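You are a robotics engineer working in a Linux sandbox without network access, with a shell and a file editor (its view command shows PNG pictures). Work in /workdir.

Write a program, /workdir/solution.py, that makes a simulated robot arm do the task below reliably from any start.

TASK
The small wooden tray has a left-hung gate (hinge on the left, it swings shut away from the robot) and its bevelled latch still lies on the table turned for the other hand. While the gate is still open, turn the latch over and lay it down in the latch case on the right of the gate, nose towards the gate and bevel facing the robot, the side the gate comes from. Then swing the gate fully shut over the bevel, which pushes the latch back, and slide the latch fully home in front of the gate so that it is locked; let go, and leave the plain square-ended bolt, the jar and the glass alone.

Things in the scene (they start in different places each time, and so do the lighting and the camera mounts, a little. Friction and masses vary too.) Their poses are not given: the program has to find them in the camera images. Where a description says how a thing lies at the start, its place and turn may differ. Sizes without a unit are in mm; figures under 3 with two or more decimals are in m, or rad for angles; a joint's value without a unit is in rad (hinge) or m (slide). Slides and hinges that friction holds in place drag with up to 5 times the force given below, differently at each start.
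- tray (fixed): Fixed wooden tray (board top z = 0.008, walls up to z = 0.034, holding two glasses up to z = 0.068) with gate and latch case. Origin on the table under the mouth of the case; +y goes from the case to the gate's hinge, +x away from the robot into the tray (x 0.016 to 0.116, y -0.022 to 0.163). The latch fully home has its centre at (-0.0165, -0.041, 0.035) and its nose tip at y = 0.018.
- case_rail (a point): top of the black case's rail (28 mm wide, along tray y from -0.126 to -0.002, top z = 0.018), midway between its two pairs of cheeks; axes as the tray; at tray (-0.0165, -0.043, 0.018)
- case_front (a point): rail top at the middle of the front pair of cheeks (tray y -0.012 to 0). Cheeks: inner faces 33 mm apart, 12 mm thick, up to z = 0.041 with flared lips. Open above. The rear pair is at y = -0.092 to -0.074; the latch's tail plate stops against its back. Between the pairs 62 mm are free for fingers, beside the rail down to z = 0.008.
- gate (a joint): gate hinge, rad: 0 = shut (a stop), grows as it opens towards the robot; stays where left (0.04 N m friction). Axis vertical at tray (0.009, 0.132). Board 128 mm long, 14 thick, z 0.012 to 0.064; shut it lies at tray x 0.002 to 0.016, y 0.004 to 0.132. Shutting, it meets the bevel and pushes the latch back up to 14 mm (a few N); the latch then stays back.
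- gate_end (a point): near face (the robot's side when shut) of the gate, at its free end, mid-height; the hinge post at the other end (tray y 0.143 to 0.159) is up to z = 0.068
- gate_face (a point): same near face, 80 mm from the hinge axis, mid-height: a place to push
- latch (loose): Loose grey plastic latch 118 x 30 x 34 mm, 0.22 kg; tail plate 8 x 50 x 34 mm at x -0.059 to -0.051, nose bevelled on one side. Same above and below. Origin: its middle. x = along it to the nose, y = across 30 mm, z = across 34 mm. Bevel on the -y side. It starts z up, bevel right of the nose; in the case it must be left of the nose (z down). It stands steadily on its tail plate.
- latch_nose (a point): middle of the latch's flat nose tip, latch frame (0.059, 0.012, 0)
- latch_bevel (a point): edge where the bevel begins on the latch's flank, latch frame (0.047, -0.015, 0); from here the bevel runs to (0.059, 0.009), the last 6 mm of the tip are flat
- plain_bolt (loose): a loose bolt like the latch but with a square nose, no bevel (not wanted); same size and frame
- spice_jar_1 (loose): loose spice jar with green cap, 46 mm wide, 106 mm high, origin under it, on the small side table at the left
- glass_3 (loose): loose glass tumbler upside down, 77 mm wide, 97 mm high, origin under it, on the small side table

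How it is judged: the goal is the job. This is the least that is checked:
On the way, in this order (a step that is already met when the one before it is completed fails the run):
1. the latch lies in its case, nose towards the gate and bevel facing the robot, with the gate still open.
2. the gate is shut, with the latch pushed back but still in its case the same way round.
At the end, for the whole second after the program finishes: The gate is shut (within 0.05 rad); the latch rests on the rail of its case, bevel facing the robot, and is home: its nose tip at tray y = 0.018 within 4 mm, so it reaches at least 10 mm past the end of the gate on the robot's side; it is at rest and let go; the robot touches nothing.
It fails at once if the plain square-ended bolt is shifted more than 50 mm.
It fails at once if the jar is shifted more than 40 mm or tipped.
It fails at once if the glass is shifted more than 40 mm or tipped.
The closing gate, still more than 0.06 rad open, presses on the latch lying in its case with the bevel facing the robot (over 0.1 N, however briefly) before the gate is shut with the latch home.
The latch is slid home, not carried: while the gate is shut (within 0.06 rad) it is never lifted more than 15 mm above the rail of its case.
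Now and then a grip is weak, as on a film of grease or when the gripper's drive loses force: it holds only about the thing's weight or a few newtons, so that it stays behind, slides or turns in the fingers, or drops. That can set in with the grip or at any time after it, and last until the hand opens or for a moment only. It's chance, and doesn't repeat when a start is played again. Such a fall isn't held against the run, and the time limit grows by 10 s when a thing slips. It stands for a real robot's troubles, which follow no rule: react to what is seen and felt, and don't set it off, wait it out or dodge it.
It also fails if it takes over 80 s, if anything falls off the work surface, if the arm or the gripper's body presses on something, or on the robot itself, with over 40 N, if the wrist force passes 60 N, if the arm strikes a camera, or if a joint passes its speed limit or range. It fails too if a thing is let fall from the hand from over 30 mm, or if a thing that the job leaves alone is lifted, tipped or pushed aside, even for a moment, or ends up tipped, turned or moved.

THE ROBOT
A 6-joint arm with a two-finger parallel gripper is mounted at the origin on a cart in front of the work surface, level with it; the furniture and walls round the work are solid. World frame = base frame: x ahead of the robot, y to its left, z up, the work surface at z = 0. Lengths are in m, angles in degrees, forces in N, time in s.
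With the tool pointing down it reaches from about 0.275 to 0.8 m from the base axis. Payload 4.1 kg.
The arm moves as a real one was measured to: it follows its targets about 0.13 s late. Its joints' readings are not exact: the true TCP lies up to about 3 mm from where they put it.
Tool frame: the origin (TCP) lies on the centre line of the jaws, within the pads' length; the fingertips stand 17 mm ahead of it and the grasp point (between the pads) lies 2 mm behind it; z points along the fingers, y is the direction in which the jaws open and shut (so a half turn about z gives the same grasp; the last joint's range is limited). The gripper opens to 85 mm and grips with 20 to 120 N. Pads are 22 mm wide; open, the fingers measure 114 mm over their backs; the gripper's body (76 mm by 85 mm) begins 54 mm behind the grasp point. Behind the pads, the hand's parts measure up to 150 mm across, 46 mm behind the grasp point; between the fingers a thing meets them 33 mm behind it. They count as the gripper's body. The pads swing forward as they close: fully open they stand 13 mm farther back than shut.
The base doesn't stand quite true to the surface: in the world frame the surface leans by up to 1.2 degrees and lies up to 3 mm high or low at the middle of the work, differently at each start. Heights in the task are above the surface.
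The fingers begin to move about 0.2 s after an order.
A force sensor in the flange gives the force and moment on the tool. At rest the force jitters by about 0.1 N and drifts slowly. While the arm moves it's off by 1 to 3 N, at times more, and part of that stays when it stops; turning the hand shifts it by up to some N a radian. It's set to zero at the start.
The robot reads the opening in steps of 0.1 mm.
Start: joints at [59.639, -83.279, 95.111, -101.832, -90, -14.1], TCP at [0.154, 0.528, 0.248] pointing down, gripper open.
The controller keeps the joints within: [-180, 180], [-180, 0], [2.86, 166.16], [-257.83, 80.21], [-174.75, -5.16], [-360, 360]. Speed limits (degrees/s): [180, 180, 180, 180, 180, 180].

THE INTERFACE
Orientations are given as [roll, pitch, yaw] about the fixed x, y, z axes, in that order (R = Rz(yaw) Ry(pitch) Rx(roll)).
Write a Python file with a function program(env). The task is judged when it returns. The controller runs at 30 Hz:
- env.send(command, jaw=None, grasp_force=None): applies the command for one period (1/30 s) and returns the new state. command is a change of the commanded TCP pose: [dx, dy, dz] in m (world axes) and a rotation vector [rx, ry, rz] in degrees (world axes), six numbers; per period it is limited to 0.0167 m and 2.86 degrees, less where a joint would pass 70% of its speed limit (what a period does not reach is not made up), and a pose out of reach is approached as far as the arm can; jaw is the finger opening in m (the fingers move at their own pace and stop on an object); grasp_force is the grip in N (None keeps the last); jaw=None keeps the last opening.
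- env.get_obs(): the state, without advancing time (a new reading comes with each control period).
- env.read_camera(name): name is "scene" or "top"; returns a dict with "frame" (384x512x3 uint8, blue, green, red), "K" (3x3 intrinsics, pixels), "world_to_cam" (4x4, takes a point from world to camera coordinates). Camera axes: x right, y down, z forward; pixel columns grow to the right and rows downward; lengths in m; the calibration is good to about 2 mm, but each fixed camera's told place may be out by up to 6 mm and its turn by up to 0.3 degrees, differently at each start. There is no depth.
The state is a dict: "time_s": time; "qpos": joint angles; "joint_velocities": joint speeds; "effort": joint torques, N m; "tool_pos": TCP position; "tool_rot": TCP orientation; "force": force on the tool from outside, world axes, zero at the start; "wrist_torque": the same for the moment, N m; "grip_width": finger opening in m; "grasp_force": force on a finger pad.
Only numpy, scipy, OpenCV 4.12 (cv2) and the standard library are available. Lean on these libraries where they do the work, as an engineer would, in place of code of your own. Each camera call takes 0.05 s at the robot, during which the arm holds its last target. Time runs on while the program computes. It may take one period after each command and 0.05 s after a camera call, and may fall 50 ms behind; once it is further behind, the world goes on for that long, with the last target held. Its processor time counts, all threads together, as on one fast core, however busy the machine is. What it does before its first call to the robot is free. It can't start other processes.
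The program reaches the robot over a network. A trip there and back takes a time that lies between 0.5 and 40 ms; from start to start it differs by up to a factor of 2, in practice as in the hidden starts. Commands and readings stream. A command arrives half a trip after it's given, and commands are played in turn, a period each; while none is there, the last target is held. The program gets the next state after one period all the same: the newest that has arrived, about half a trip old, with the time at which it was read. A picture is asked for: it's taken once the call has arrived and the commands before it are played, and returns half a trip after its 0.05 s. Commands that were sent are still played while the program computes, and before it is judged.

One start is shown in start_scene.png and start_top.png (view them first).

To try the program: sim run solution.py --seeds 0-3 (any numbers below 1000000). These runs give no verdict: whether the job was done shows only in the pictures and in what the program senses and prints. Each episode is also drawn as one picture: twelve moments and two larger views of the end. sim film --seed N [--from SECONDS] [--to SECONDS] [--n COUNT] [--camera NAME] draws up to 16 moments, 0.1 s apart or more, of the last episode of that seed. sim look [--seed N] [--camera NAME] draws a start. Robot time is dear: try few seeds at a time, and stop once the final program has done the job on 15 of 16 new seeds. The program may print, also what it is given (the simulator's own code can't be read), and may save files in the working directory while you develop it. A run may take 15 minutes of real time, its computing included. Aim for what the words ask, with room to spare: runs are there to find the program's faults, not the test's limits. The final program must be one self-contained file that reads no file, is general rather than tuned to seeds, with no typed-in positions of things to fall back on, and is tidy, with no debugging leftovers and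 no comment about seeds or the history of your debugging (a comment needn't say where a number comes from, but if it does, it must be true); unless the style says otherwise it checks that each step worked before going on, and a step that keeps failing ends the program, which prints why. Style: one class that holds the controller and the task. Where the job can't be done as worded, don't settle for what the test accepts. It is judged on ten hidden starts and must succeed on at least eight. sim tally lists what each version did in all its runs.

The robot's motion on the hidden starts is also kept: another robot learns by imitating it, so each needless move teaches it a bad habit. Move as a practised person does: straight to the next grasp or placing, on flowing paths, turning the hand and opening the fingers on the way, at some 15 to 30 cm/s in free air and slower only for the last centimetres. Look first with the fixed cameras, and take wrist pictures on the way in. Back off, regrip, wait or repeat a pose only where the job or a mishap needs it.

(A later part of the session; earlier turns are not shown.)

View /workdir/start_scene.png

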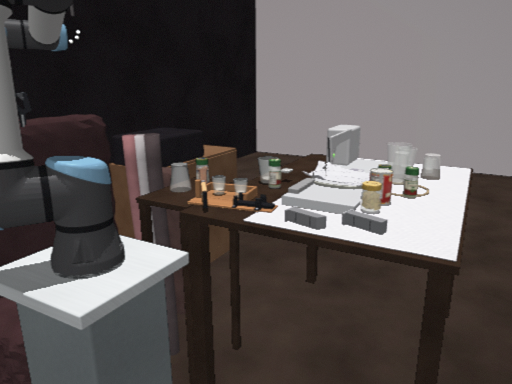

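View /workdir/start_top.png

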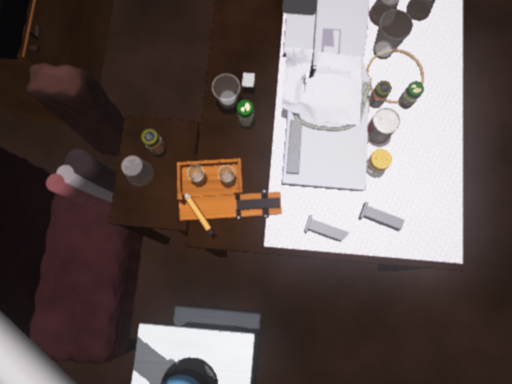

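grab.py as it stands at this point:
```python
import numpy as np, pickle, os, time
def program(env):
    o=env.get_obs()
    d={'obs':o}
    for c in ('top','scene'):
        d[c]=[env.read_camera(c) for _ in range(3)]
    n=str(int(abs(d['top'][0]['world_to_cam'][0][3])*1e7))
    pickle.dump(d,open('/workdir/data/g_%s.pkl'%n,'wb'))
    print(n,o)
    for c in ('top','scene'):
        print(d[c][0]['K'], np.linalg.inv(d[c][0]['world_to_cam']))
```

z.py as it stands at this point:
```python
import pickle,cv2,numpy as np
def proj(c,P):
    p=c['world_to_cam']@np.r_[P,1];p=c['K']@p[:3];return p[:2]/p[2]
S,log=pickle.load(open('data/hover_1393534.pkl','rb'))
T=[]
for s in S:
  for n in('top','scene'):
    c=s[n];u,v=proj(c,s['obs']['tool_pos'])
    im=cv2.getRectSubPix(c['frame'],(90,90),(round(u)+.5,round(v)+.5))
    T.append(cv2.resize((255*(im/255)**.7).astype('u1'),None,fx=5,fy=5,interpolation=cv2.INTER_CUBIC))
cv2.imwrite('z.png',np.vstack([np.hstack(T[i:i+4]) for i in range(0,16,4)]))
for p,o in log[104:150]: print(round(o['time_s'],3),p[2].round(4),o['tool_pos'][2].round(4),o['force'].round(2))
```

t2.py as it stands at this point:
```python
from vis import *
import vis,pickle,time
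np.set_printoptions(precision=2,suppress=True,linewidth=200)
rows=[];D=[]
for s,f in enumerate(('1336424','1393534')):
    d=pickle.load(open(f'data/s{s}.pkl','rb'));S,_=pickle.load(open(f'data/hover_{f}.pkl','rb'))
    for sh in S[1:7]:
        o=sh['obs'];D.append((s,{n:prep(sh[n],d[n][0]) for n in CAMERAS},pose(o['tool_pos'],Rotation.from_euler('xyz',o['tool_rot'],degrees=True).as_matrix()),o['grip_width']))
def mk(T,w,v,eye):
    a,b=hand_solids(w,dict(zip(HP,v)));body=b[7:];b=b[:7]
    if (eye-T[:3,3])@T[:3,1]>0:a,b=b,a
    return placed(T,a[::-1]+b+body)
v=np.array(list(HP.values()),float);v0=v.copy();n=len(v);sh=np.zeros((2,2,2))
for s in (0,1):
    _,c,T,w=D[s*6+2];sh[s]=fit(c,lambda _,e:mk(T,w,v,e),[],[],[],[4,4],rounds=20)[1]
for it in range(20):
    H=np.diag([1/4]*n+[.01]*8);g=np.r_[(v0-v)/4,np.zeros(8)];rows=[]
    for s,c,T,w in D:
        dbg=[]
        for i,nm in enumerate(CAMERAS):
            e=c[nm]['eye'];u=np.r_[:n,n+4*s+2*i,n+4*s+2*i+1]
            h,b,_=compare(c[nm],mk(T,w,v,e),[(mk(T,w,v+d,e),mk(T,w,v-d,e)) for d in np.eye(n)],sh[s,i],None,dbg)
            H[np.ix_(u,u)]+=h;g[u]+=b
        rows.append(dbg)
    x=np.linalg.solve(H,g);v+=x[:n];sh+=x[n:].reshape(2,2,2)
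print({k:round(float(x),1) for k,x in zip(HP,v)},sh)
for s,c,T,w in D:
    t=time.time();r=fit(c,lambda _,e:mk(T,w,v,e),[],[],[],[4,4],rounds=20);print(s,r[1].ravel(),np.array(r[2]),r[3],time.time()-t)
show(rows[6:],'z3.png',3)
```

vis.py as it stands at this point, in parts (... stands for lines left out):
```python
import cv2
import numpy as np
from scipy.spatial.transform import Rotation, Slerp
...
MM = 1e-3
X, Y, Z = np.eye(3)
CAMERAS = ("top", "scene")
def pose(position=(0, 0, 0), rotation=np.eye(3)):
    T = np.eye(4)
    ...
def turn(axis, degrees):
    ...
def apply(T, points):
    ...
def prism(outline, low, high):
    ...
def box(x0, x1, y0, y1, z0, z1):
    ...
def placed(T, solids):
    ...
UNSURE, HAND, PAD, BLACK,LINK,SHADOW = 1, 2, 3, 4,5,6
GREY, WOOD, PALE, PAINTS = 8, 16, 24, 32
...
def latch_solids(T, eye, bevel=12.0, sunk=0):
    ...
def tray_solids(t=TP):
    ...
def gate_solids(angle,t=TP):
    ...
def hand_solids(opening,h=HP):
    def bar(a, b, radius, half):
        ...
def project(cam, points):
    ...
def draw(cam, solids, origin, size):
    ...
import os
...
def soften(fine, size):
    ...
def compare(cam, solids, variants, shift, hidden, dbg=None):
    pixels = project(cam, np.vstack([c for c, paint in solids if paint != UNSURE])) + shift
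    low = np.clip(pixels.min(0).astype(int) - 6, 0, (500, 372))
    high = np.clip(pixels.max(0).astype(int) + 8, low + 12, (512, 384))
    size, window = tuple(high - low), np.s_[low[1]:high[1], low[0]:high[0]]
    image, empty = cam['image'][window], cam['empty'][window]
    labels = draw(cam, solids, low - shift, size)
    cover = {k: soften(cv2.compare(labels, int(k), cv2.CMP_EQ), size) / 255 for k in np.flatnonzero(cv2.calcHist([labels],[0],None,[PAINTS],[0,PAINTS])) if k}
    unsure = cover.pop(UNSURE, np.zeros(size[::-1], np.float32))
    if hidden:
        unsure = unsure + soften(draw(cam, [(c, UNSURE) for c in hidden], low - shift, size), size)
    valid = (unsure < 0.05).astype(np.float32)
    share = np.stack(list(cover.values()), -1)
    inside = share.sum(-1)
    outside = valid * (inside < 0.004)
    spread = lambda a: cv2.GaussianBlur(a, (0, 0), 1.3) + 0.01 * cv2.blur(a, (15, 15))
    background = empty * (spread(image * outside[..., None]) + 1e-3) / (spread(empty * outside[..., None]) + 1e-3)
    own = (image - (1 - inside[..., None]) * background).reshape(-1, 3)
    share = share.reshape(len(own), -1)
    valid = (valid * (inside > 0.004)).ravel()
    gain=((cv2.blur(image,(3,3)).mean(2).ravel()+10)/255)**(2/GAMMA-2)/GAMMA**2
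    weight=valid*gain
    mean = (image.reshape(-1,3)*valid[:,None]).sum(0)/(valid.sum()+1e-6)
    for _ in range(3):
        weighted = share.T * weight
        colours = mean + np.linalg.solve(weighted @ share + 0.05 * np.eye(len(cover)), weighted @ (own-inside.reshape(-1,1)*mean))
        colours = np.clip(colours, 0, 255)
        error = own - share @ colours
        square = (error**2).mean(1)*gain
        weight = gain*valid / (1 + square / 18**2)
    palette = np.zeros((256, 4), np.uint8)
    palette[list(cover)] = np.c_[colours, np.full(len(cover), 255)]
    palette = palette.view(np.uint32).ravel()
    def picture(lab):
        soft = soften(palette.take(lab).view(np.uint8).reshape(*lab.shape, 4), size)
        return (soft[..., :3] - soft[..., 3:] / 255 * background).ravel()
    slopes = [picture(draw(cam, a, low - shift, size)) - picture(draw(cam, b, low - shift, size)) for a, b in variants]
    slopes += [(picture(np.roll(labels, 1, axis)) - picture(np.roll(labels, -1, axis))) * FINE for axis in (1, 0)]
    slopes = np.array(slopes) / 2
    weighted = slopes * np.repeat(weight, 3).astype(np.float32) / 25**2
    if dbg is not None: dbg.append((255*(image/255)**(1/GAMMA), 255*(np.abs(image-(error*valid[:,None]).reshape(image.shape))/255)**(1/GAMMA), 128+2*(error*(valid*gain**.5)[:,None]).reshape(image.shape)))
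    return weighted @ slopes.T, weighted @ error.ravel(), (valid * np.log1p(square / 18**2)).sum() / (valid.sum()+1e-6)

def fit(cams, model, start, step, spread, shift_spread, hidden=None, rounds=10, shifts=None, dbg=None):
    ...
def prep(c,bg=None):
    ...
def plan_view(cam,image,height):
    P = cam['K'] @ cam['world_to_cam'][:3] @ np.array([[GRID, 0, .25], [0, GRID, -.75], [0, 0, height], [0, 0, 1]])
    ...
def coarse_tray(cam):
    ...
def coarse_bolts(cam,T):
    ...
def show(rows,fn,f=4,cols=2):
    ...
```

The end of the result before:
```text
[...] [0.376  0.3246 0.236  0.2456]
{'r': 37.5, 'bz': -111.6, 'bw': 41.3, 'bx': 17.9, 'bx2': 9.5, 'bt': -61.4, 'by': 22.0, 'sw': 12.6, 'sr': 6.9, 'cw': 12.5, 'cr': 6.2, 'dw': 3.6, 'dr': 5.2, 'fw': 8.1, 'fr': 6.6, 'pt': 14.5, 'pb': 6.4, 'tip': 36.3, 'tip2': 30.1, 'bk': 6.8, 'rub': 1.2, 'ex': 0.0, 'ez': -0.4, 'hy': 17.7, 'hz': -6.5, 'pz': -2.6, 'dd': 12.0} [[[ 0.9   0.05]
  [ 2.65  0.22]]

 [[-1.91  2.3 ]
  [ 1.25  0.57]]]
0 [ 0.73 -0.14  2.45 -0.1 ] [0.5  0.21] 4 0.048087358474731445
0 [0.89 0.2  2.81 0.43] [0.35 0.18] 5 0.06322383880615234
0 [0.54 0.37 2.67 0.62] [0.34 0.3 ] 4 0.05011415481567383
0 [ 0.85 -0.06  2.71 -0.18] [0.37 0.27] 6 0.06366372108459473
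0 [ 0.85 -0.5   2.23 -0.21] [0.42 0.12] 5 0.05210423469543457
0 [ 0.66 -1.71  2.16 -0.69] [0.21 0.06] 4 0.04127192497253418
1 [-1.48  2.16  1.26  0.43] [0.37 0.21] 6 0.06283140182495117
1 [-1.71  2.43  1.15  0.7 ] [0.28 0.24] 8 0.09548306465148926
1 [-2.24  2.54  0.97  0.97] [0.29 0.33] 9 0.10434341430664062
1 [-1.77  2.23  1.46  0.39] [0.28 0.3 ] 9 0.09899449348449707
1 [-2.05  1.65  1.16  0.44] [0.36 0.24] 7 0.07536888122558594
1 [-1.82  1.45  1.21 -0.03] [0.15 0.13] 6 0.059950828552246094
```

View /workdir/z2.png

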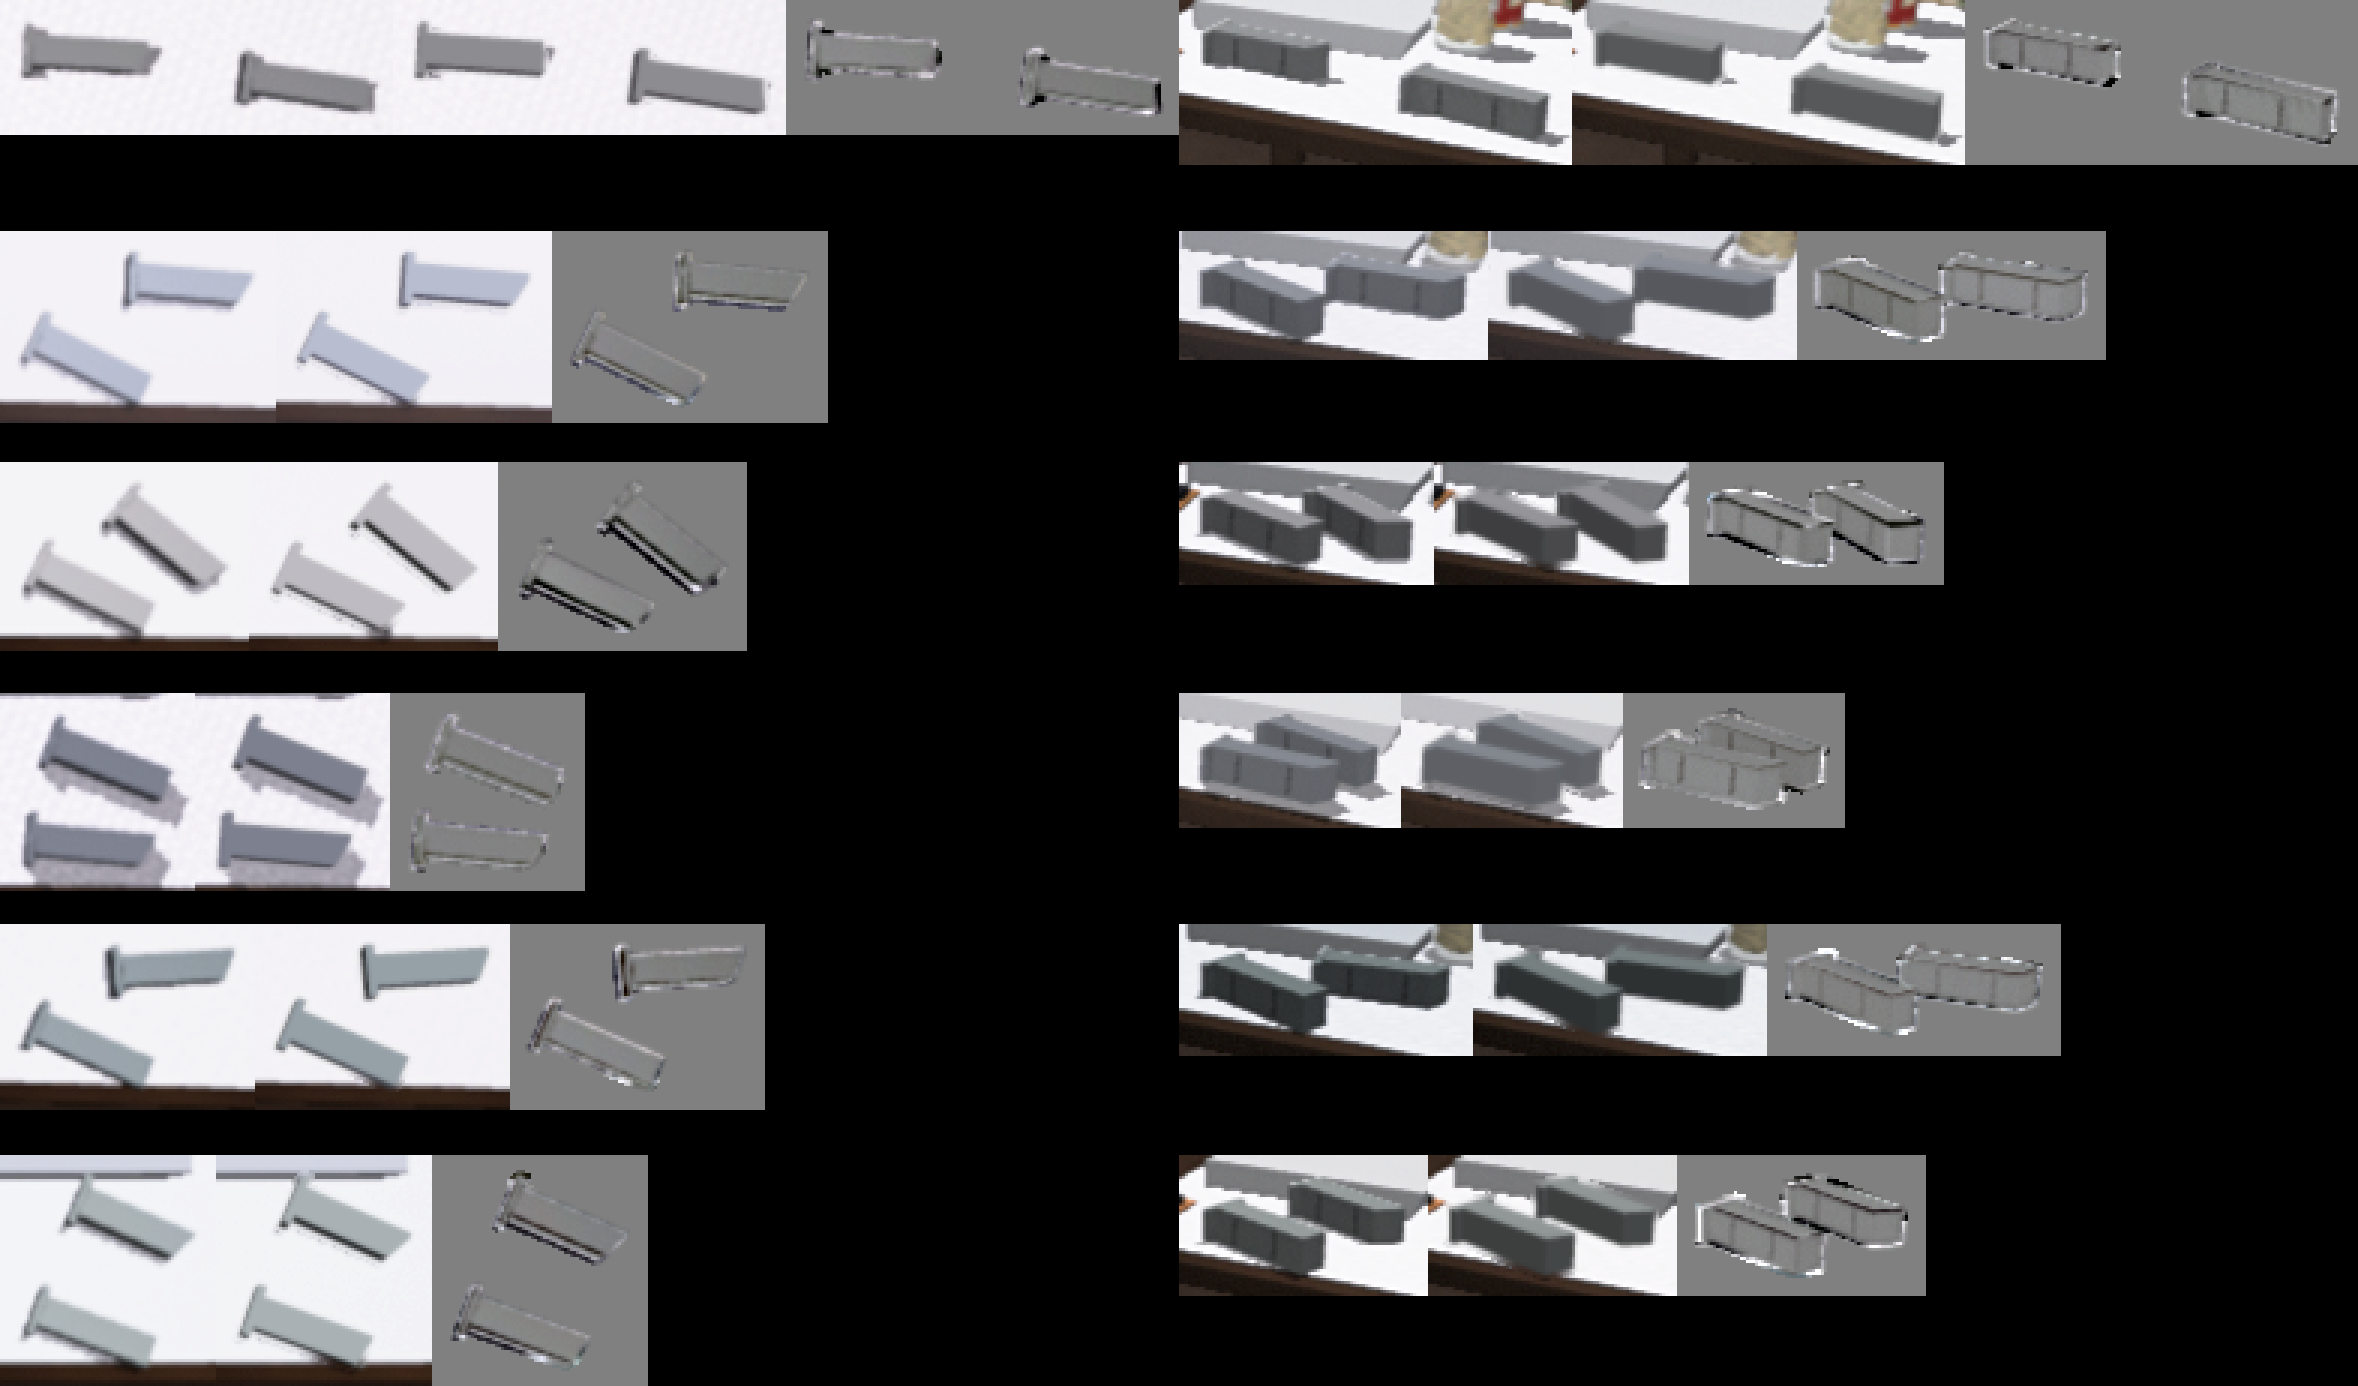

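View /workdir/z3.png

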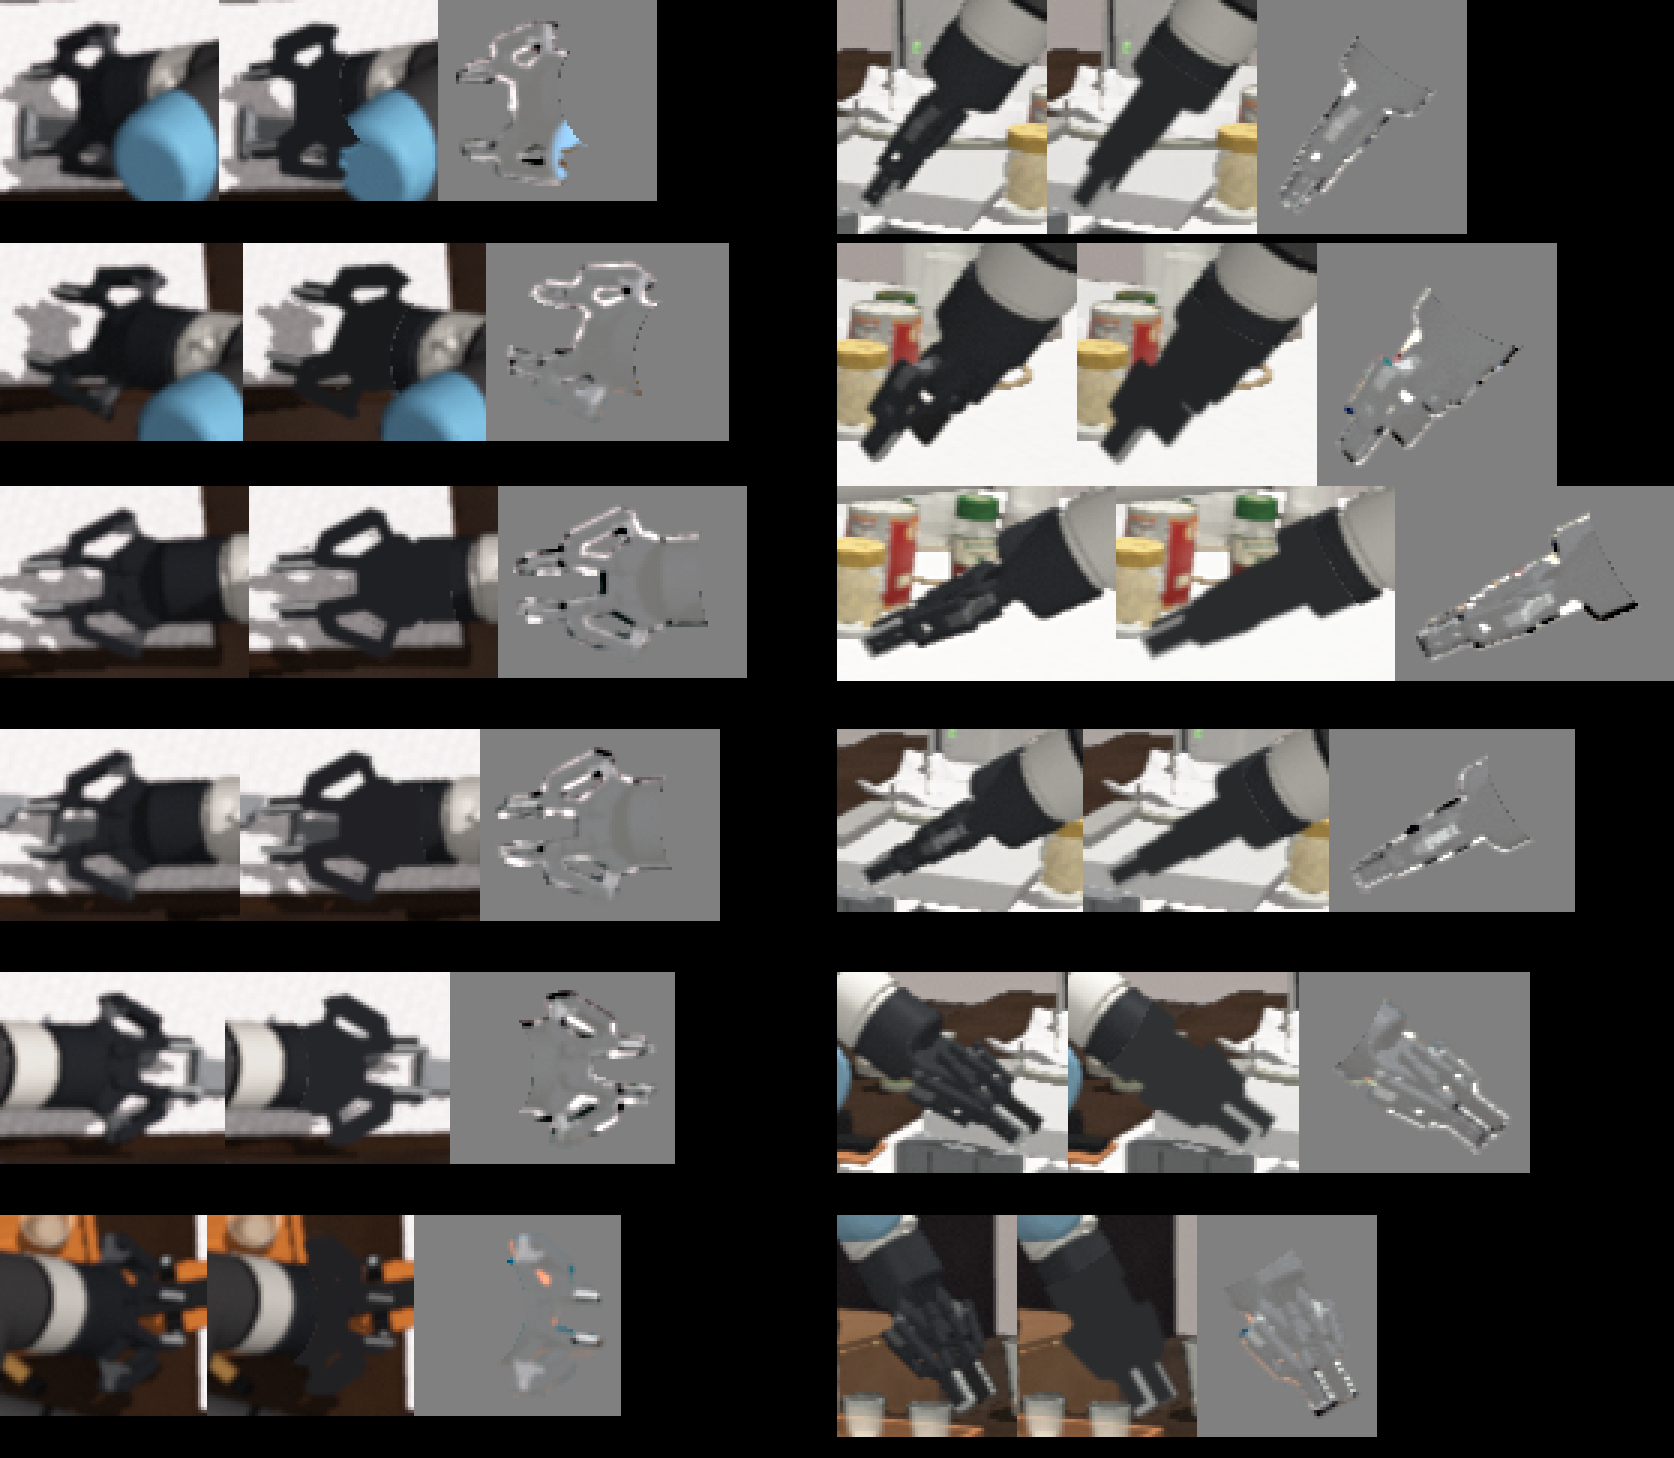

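```bash
cd /workdir; sed -i 's/range(3)/range(1)/' grab.py; sim run grab.py --seeds 20-47 > g.log; python3 - <<'E'
import re,os
t=open('g.log').read()
for s,n in re.findall(r"seed (\d+): ran.*?printed:\s+(\d+)",t,re.S): os.rename(f'data/g_{n}.pkl',f'data/s{s}.pkl')
s=open('vis.py').read()
s=s.replace("    pixels = project(cam, np.vstack([c for c, paint","    global BLUR\n    BLUR=.7 if cam['eye'][2]>1 else .5\n    pixels = project(cam, np.vstack([c for c, paint")
s=s.replace("(unsure < 0.05).astype(np.float32)","((unsure < 0.05)&cam['usable'][window]).astype(np.float32)")
s=s.replace("    return c\n\nGRID","    c['usable']=np.ones((384,512),bool)\n    return c\n\nGRID")
open('vis.py','w').write(s)
E
cat > t3.py <<'E'
from vis import *
import pickle,time,sys
np.set_printoptions(precision=2,suppress=True,linewidth=200)
rows={};M={}
for s in range(48):
    d=pickle.load(open(f'data/s{s}.pkl','rb'));cams={n:prep(d[n][0]) for n in CAMERAS}
    c=coarse_tray(cams['top']);T=pose((c[1],c[2],0),turn(Z,c[3]));b=coarse_bolts(cams['top'],T)
    r=fit(cams,lambda v,e:placed(pose((v[0],v[1],0),turn(Z,v[2])),tray_solids()),c[1:],[MM,MM,.6],[.02,.02,10],[.01,4])
    t=time.time()
    for cam in cams.values():
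        B,G,R=cv2.split(cv2.blur(cam['frame'],(3,3)).astype('f4'));cam['usable']=cv2.dilate(((R>1.15*B+3)&(G<110)).astype('u1'),np.ones((5,5)))==0
    bb=sorted(b[:2],key=lambda q:-q[1])
    def model(v,eye):
        S=sum((latch_solids(pose(q[:3],turn(Z,q[3])),eye,q[4]) for q in v[:10].reshape(2,5)),[])
        return [(c+(c[:,2:]-c[0,2])*(v[10],v[11],-1),SHADOW) for c,_ in S]+S
    v=np.r_[np.ravel([(q[1],q[2],.017,q[3],6) for q in bb]),0,0]
    cam=cams['top'];g=cam['frame'].mean(2)
    def mask(S):
        m=np.zeros((384,512),'u1')
        for c_,_ in S: cv2.fillConvexPoly(m,cv2.convexHull(project(cam,c_).round().astype('i4')),1)
        return m
    body=mask(model(v,cam['eye'])[4:]);cloth=np.percentile(g[cv2.dilate(body,np.ones((25,25)))>0],80)
    dark=((cloth-g-8)*(body==0)*cam['usable']).astype('f4');free=((body==0)&cam['usable']).astype('u1')
    def sc(l):
        m=mask(model(np.r_[v[:10],l],cam['eye'])[:4])&free;return cv2.mean(dark,m)[0]*np.sqrt(cv2.countNonZero(m))
    v[10:]=max(((a,b_) for a in np.arange(-1.2,1.3,.2) for b_ in np.arange(-1.2,1.3,.2)),key=sc)
    dbg=[];t1=time.time()
    r2=fit(cams,model,v,[MM,MM,MM,1,2]*2+[.04]*2,[.02,.02,.002,10,10]*2+[.3]*2,[.01,4],dbg=dbg,shifts=r[1],rounds=12);rows[s]=dbg
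    M[s]=abs(r2[0][4]-r2[0][9])
    print(s,np.array(b)[:,0],v[10:],r2[0][10:],'bevel',r2[0][[4,9]],r2[0][[0,1,3,5,6,8]],np.array(r2[2]),r2[3],'%.2f %.2f'%(t1-t,time.time()-t1),np.round(r[0],2))
w=sorted(M,key=M.get)[:6];print(w,[M[k] for k in w]);show([rows[i] for i in w],'z2.png',3)
E
OPENBLAS_NUM_THREADS=1 python3 t3.py;OPENBLAS_NUM_THREADS=1 python3 t2.py | head -1
```

View /workdir/z2.png

```text
0 [0.82 0.8  0.52] [-0.  -0.4] [-0.1  -0.21] bevel [ 0.58 11.71] [  0.5   -0.49 267.45   0.44  -0.38 252.34] [0.12 0.23] 4 0.04 0.14 [ 0.51 -0.1  -8.5 ]
1 [0.76 0.75 0.52] [ 0.2 -0.4] [ 0.18 -0.29] bevel [13.5   1.01] [  0.46  -0.28 264.54   0.43  -0.42 265.63] [0.31 0.25] 11 0.04 0.37 [ 0.5  -0.05  7.76]
2 [0.68 0.59 0.56] [-0.  -0.4] [-0.03 -0.47] bevel [10.44 -1.44] [  0.49  -0.32 263.84   0.46  -0.53 258.43] [0.16 0.22] 11 0.04 0.43 [ 0.5  -0.1  -6.94]
3 [0.76 0.76 0.54] [ 0.2 -0.2] [ 0.24 -0.29] bevel [ 0.24 13.85] [  0.51  -0.37 257.82   0.44  -0.34 273.62] [0.12 0.19] 11 0.04 0.32 [ 0.48 -0.11  1.6 ]
4 [0.81 0.8  0.55] [ 0.2 -0.2] [-0.    0.06] bevel [ 0.38 12.55] [  0.51  -0.33 257.48   0.44  -0.34 266.27] [0.11 0.2 ] 11 0.04 0.31 [ 0.51 -0.08 -7.2 ]
5 [0.75 0.74 0.56] [ 1.2 -0.4] [ 0.93 -0.78] bevel [-2.68 10.24] [  0.52  -0.35 257.64   0.42  -0.36 245.15] [0.28 0.21] 11 0.04 0.36 [ 0.51 -0.06 -3.95]
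6 [0.78 0.72 0.54] [-1.2 -1.2] [-0.54 -0.85] bevel [12.8   0.79] [  0.51  -0.45 265.87   0.43  -0.35 244.44] [0.1  0.22] 11 0.04 0.43 [ 0.5  -0.1  -1.88]
7 [0.82 0.8  0.54] [ 0.2 -0.2] [ 0.07 -0.06] bevel [11.58 -1.59] [  0.52  -0.32 275.82   0.43  -0.39 251.75] [0.15 0.22] 11 0.04 0.35 [ 0.51 -0.06 -4.61]
8 [0.79 0.74 0.56] [ 0.2 -0.2] [0.31 0.05] bevel [ 0.17 12.55] [  0.52  -0.38 249.81   0.42  -0.37 247.24] [0.11 0.19] 11 0.04 0.33 [ 0.49 -0.05  5.1 ]
9 [0.76 0.73 0.49] [-0.2 -0.2] [-0.25 -0.01] bevel [11.   -0.77] [  0.49  -0.41 230.72   0.44  -0.33 244.4 ] [0.11 0.18] 11 0.04 0.35 [ 0.52 -0.1   4.79]
10 [0.78 0.74 0.49] [-0.  -0.2] [ 0.04 -0.22] bevel [-1.4  10.07] [  0.51  -0.33 263.14   0.43  -0.36 259.78] [0.18 0.11] 11 0.04 0.31 [ 0.52 -0.1  -6.14]
11 [0.82 0.8  0.55] [-0.6 -0.8] [-0.66 -0.59] bevel [-0.14 12.66] [  0.5   -0.38 248.78   0.42  -0.37 265.37] [0.11 0.16] 11 0.04 0.35 [ 0.48 -0.09 -7.93]
12 [0.77 0.7  0.56] [ 0.2 -0.2] [ 0.32 -0.01] bevel [10.78 -2.22] [  0.5   -0.42 275.31   0.42  -0.34 246.98] [0.17 0.18] 11 0.04 0.37 [ 0.49 -0.05 -5.53]
13 [0.77 0.73 0.52] [-0.  -0.2] [-0.2  -0.04] bevel [-1.33 11.47] [  0.53  -0.37 246.45   0.44  -0.32 276.52] [0.11 0.22] 11 0.04 0.35 [ 0.52 -0.06 -4.18]
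14 [0.8  0.52 0.49] [ 0.2 -0.4] [ 0.15 -0.25] bevel [ 8.32 -1.98] [  0.5   -0.35 253.13   0.43  -0.33 264.8 ] [0.27 0.12] 11 0.04 0.32 [ 0.51 -0.09  6.78]
15 [0.7  0.69 0.58] [ 0.2 -0.2] [ 0.05 -0.14] bevel [-1.12 10.33] [  0.52  -0.36 263.09   0.44  -0.31 267.02] [0.17 0.26] 11 0.04 0.32 [ 0.51 -0.06 -7.75]
16 [0.75 0.6  0.55] [ 0.2 -0.4] [ 0.06 -0.06] bevel [11.2   3.43] [  0.52  -0.38 245.55   0.41  -0.34 249.37] [0.27 0.35] 11 0.04 0.36 [ 0.5  -0.09 -2.35]
17 [0.77 0.74 0.46] [ 0.2 -0.2] [ 0.2  -0.06] bevel [12.78  2.69] [  0.51  -0.35 269.08   0.42  -0.36 246.19] [0.22 0.19] 11 0.04 0.34 [ 0.51 -0.11 -2.43]
18 [0.83 0.82 0.54] [ 0.2 -0.2] [ 0.03 -0.08] bevel [12.58  1.08] [  0.49  -0.4  258.53   0.43  -0.35 272.73] [0.12 0.13] 11 0.04 0.34 [ 0.5  -0.06 -7.01]
19 [0.84 0.81 0.53] [-0.  -0.2] [-0.   -0.05] bevel [10.29 -1.06] [  0.52  -0.27 254.78   0.43  -0.33 256.87] [0.23 0.12] 11 0.04 0.36 [ 0.5  -0.05 -7.28]
20 [0.72 0.56 0.54] [-1.2 -0.2] [-0.49  0.11] bevel [33.62  1.  ] [  0.65  -0.24   0.74   0.42  -0.39 254.89] [0.78 0.43] 11 0.04 0.54 [ 0.49 -0.09  0.8 ]
21 [0.73 0.7  0.52] [0.2 0.2] [-0.06  0.3 ] bevel [-1.19 13.34] [  0.52  -0.32 274.18   0.44  -0.37 266.98] [0.14 0.52] 11 0.04 0.32 [ 0.52 -0.07 -7.  ]
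22 [0.84 0.79 0.59] [-0.  -0.2] [ 0.03 -0.08] bevel [11.89  0.15] [  0.51  -0.4  246.04   0.44  -0.34 250.07] [0.12 0.2 ] 11 0.04 0.35 [ 0.49 -0.11  2.62]
23 [0.66 0.59 0.58] [-0.2 -1.2] [-0.38 -1.26] bevel [31.18  5.36] [  0.65  -0.23   1.93   0.51  -0.33 262.21] [0.41 0.74] 11 0.03 0.40 [ 0.51 -0.08 -6.67]
24 [0.69 0.67 0.58] [ 0.2 -0.2] [0.13 0.13] bevel [-0.05 11.88] [  0.52  -0.34 273.81   0.43  -0.35 274.51] [0.2  0.32] 11 0.04 0.30 [ 0.49 -0.08  0.04]
25 [0.75 0.68 0.5 ] [-1.  -0.2] [-1.1  -0.09] bevel [-0.27 26.56] [  0.51  -0.35 255.79   0.42  -0.33 248.01] [0.65 0.2 ] 11 0.04 0.34 [ 0.48 -0.12 -2.37]
26 [0.76 0.76 0.51] [ 0.2 -0.2] [ 0.15 -0.09] bevel [12.88  2.08] [  0.49  -0.4  252.84   0.42  -0.35 274.36] [0.09 0.19] 11 0.04 0.32 [ 0.49 -0.1   3.72]
27 [0.76 0.69 0.57] [ 0.2 -0.4] [ 0.15 -0.34] bevel [ 9.19 -0.75] [  0.52  -0.39 252.74   0.44  -0.35 258.15] [0.36 0.28] 11 0.04 0.32 [ 0.51 -0.1  -2.87]
28 [0.73 0.73 0.55] [-0.2 -0.2] [-0.22  0.14] bevel [-0.1  12.98] [  0.5   -0.42 248.66   0.45  -0.31 254.49] [0.11 0.18] 7 0.04 0.23 [ 0.51 -0.05 -7.77]
29 [0.83 0.69 0.56] [-0.  -0.2] [-0.12  0.04] bevel [ 0.85 13.07] [  0.51  -0.34 275.62   0.42  -0.36 244.89] [0.12 0.25] 11 0.04 0.31 [ 0.48 -0.08 -3.37]
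30 [0.74 0.73 0.59] [-0.   0.4] [-0.04  0.57] bevel [ 1.09 14.15] [  0.51  -0.38 273.06   0.43  -0.33 262.19] [0.15 0.22] 6 0.04 0.18 [ 0.48 -0.09  1.93]
31 [0.7  0.62 0.47] [ 0.2 -0.6] [ 0.27 -0.18] bevel [16.09  2.37] [  0.49  -0.39 270.5    0.44  -0.53 263.57] [0.58 0.31] 11 0.04 0.38 [ 0.52 -0.11 -0.42]
32 [0.82 0.79 0.57] [ 0.2 -0.4] [0.25 0.03] bevel [-0.45 11.18] [  0.52  -0.36 275.97   0.44  -0.3  268.67] [0.11 0.23] 11 0.04 0.32 [ 0.49 -0.07 -3.05]
33 [0.8  0.72 0.58] [0.2 0.4] [0.01 0.55] bevel [-0.32 12.05] [  0.52  -0.38 247.43   0.47  -0.31 261.78] [0.15 0.15] 11 0.04 0.33 [ 0.5  -0.08 -4.32]
34 [0.77 0.74 0.56] [ 0.2 -0.2] [ 0.11 -0.24] bevel [10.45  0.06] [  0.52  -0.33 257.02   0.42  -0.34 267.82] [0.18 0.2 ] 7 0.04 0.21 [ 0.48 -0.07  2.78]
35 [0.79 0.75 0.52] [-1.2 -0. ] [-0.8  -0.05] bevel [12.56  0.65] [  0.49  -0.39 268.32   0.42  -0.36 275.07] [0.16 0.18] 11 0.04 0.34 [ 0.49 -0.09  7.82]
36 [0.78 0.77 0.54] [-0.2 -0.2] [-0.14  0.06] bevel [11.08  1.56] [  0.48  -0.41 245.75   0.42  -0.35 262.78] [0.1  0.22] 11 0.04 0.35 [ 0.48 -0.09 -1.42]
37 [0.83 0.82 0.53] [ 0.2 -0.4] [-0.12  0.13] bevel [-0.24 11.24] [  0.51  -0.44 261.11   0.46  -0.35 260.51] [0.09 0.24] 11 0.04 0.34 [ 0.51 -0.07  3.89]
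38 [0.79 0.78 0.53] [-1.2 -1.2] [-1.08  0.03] bevel [ 9.23 -1.47] [  0.49  -0.34 253.78   0.42  -0.34 268.05] [0.15 0.21] 11 0.04 0.35 [ 0.5  -0.1   2.63]
39 [0.79 0.77 0.57] [ 0.2 -0.2] [ 0.19 -0.09] bevel [12.71  0.53] [  0.5   -0.35 272.3    0.43  -0.42 264.42] [0.08 0.12] 11 0.04 0.35 [ 0.5  -0.08 -3.19]
40 [0.81 0.77 0.54] [-0.  -0.2] [-0.03 -0.14] bevel [11.39  0.27] [  0.51  -0.41 256.13   0.43  -0.38 257.44] [0.1 0.3] 11 0.04 0.36 [ 0.5  -0.08 -7.43]
41 [0.76 0.73 0.52] [ 0.2 -0.2] [ 0.22 -0.13] bevel [12.67  0.61] [  0.5   -0.31 266.81   0.46  -0.48 259.58] [0.15 0.3 ] 11 0.04 0.41 [ 0.51 -0.06  6.  ]
42 [0.75 0.75 0.52] [-0.2 -0.2] [-0.28 -0.03] bevel [10.89  0.04] [  0.5   -0.37 243.27   0.44  -0.32 261.37] [0.07 0.21] 11 0.04 0.34 [ 0.51 -0.09  3.35]
43 [0.77 0.72 0.5 ] [ 0.2 -0.4] [ 0.07 -0.26] bevel [10.87  0.32] [  0.51  -0.37 256.82   0.42  -0.34 253.04] [0.18 0.16] 11 0.04 0.35 [ 0.51 -0.11  6.37]
44 [0.81 0.72 0.53] [-0.4  0.2] [-0.61  0.23] bevel [ 1.75 14.26] [  0.52  -0.33 273.94   0.44  -0.4  260.65] [0.24 0.24] 11 0.04 0.36 [ 0.49 -0.1   8.47]
45 [0.74 0.73 0.56] [-0.6 -0.6] [-0.75 -0.62] bevel [-0.22 11.24] [  0.53  -0.33 268.41   0.45  -0.37 266.86] [0.08 0.13] 11 0.04 0.35 [ 0.51 -0.09  5.38]
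46 [0.73 0.65 0.48] [-1.2 -1.2] [-0.86 -1.14] bevel [-0.52 12.16] [  0.52  -0.35 270.35   0.44  -0.4  267.61] [0.13 0.14] 11 0.04 0.40 [ 0.52 -0.12  2.58]
47 [0.81 0.76 0.51] [ 0.2 -0.2] [-0.1  -0.06] bevel [11.69  0.77] [  0.5   -0.28 270.43   0.45  -0.41 246.21] [0.09 0.16] 9 0.04 0.32 [ 0.51 -0.06 -6.53]
[16, 36, 27, 17, 14, 34] [np.float64(7.773741445577909), np.float64(9.52198097087365), np.float64(9.936849129468001), np.float64(10.092508835862205), np.float64(10.29937342029246), np.float64(10.38893967310228)]
{'r': 37.6, 'bz': -111.8, 'bw': 41.5, 'bx': 17.9, 'bx2': 10.6, 'bt': -61.3, 'by': 22.8, 'sw': 12.4, 'sr': 7.2, 'cw': 12.4, 'cr': 6.6, 'dw': 5.0, 'dr': 4.1, 'fw': 8.9, 'fr': 6.5, 'pt': 14.5, 'pb': 6.1, 'tip': 36.2, 'tip2': 30.2, 'bk': 6.6, 'rub': 1.4, 'ex': -0.3, 'ez': 0.2, 'hy': 17.6, 'hz': -6.9, 'pz': -3.2, 'dd': 12.0} [[[ 0.89  0.14]
```

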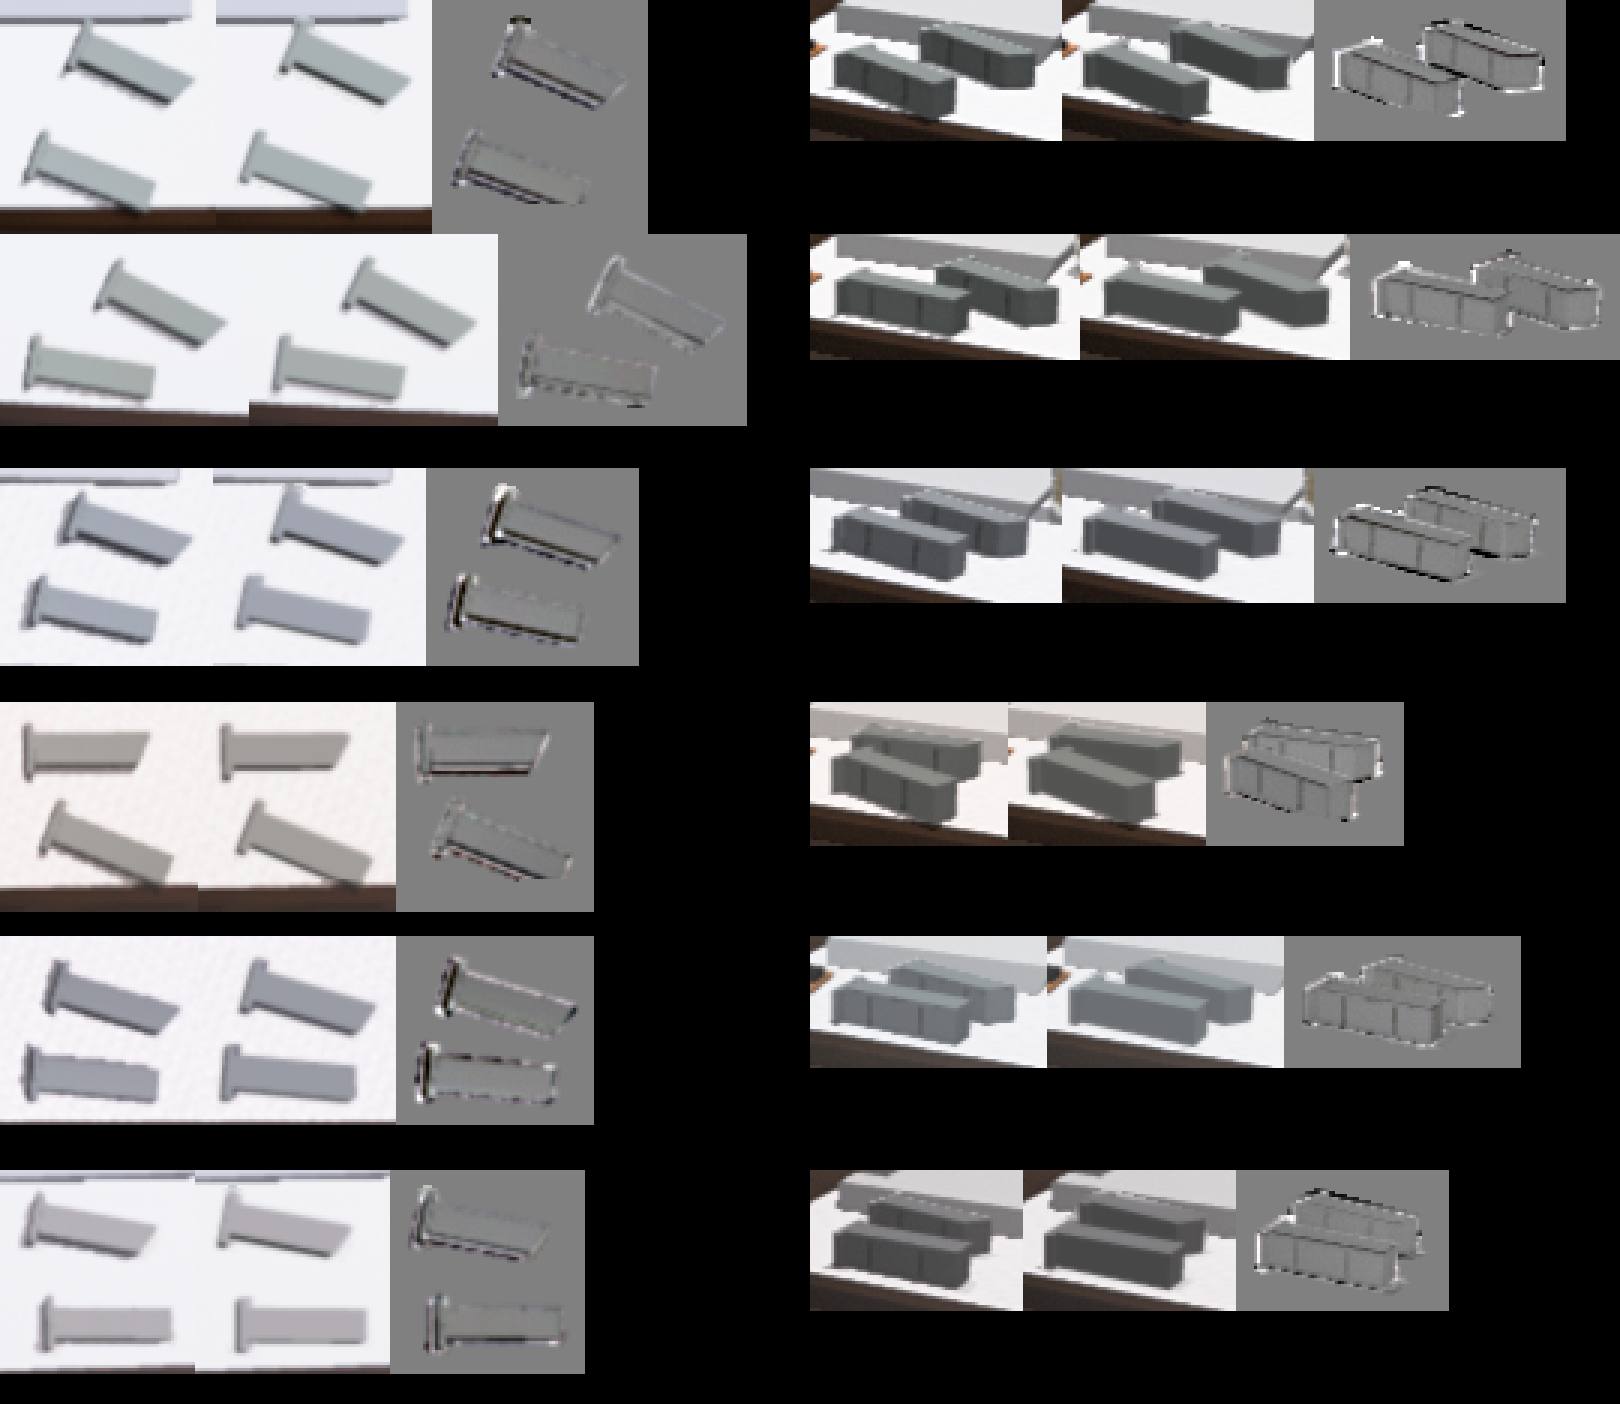

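```bash
cd /workdir; cat > z.py <<'E'
from vis import *
import pickle
T=[]
for s in (20,23,25,31):
  d=pickle.load(open(f'data/s{s}.pkl','rb'))
  for n in CAMERAS:
    c=d[n][0];u,v=project(c,[.49,-.36,0]);T.append(cv2.resize(cv2.getRectSubPix(c['frame'],(170,80),(round(u)+.5,round(v)+.5)),None,fx=5,fy=5,interpolation=cv2.INTER_CUBIC))
cv2.imwrite('z.png',np.vstack([np.hstack(T[i:i+2]) for i in range(0,8,2)]))
E
python3 z.py
```

View /workdir/z.png

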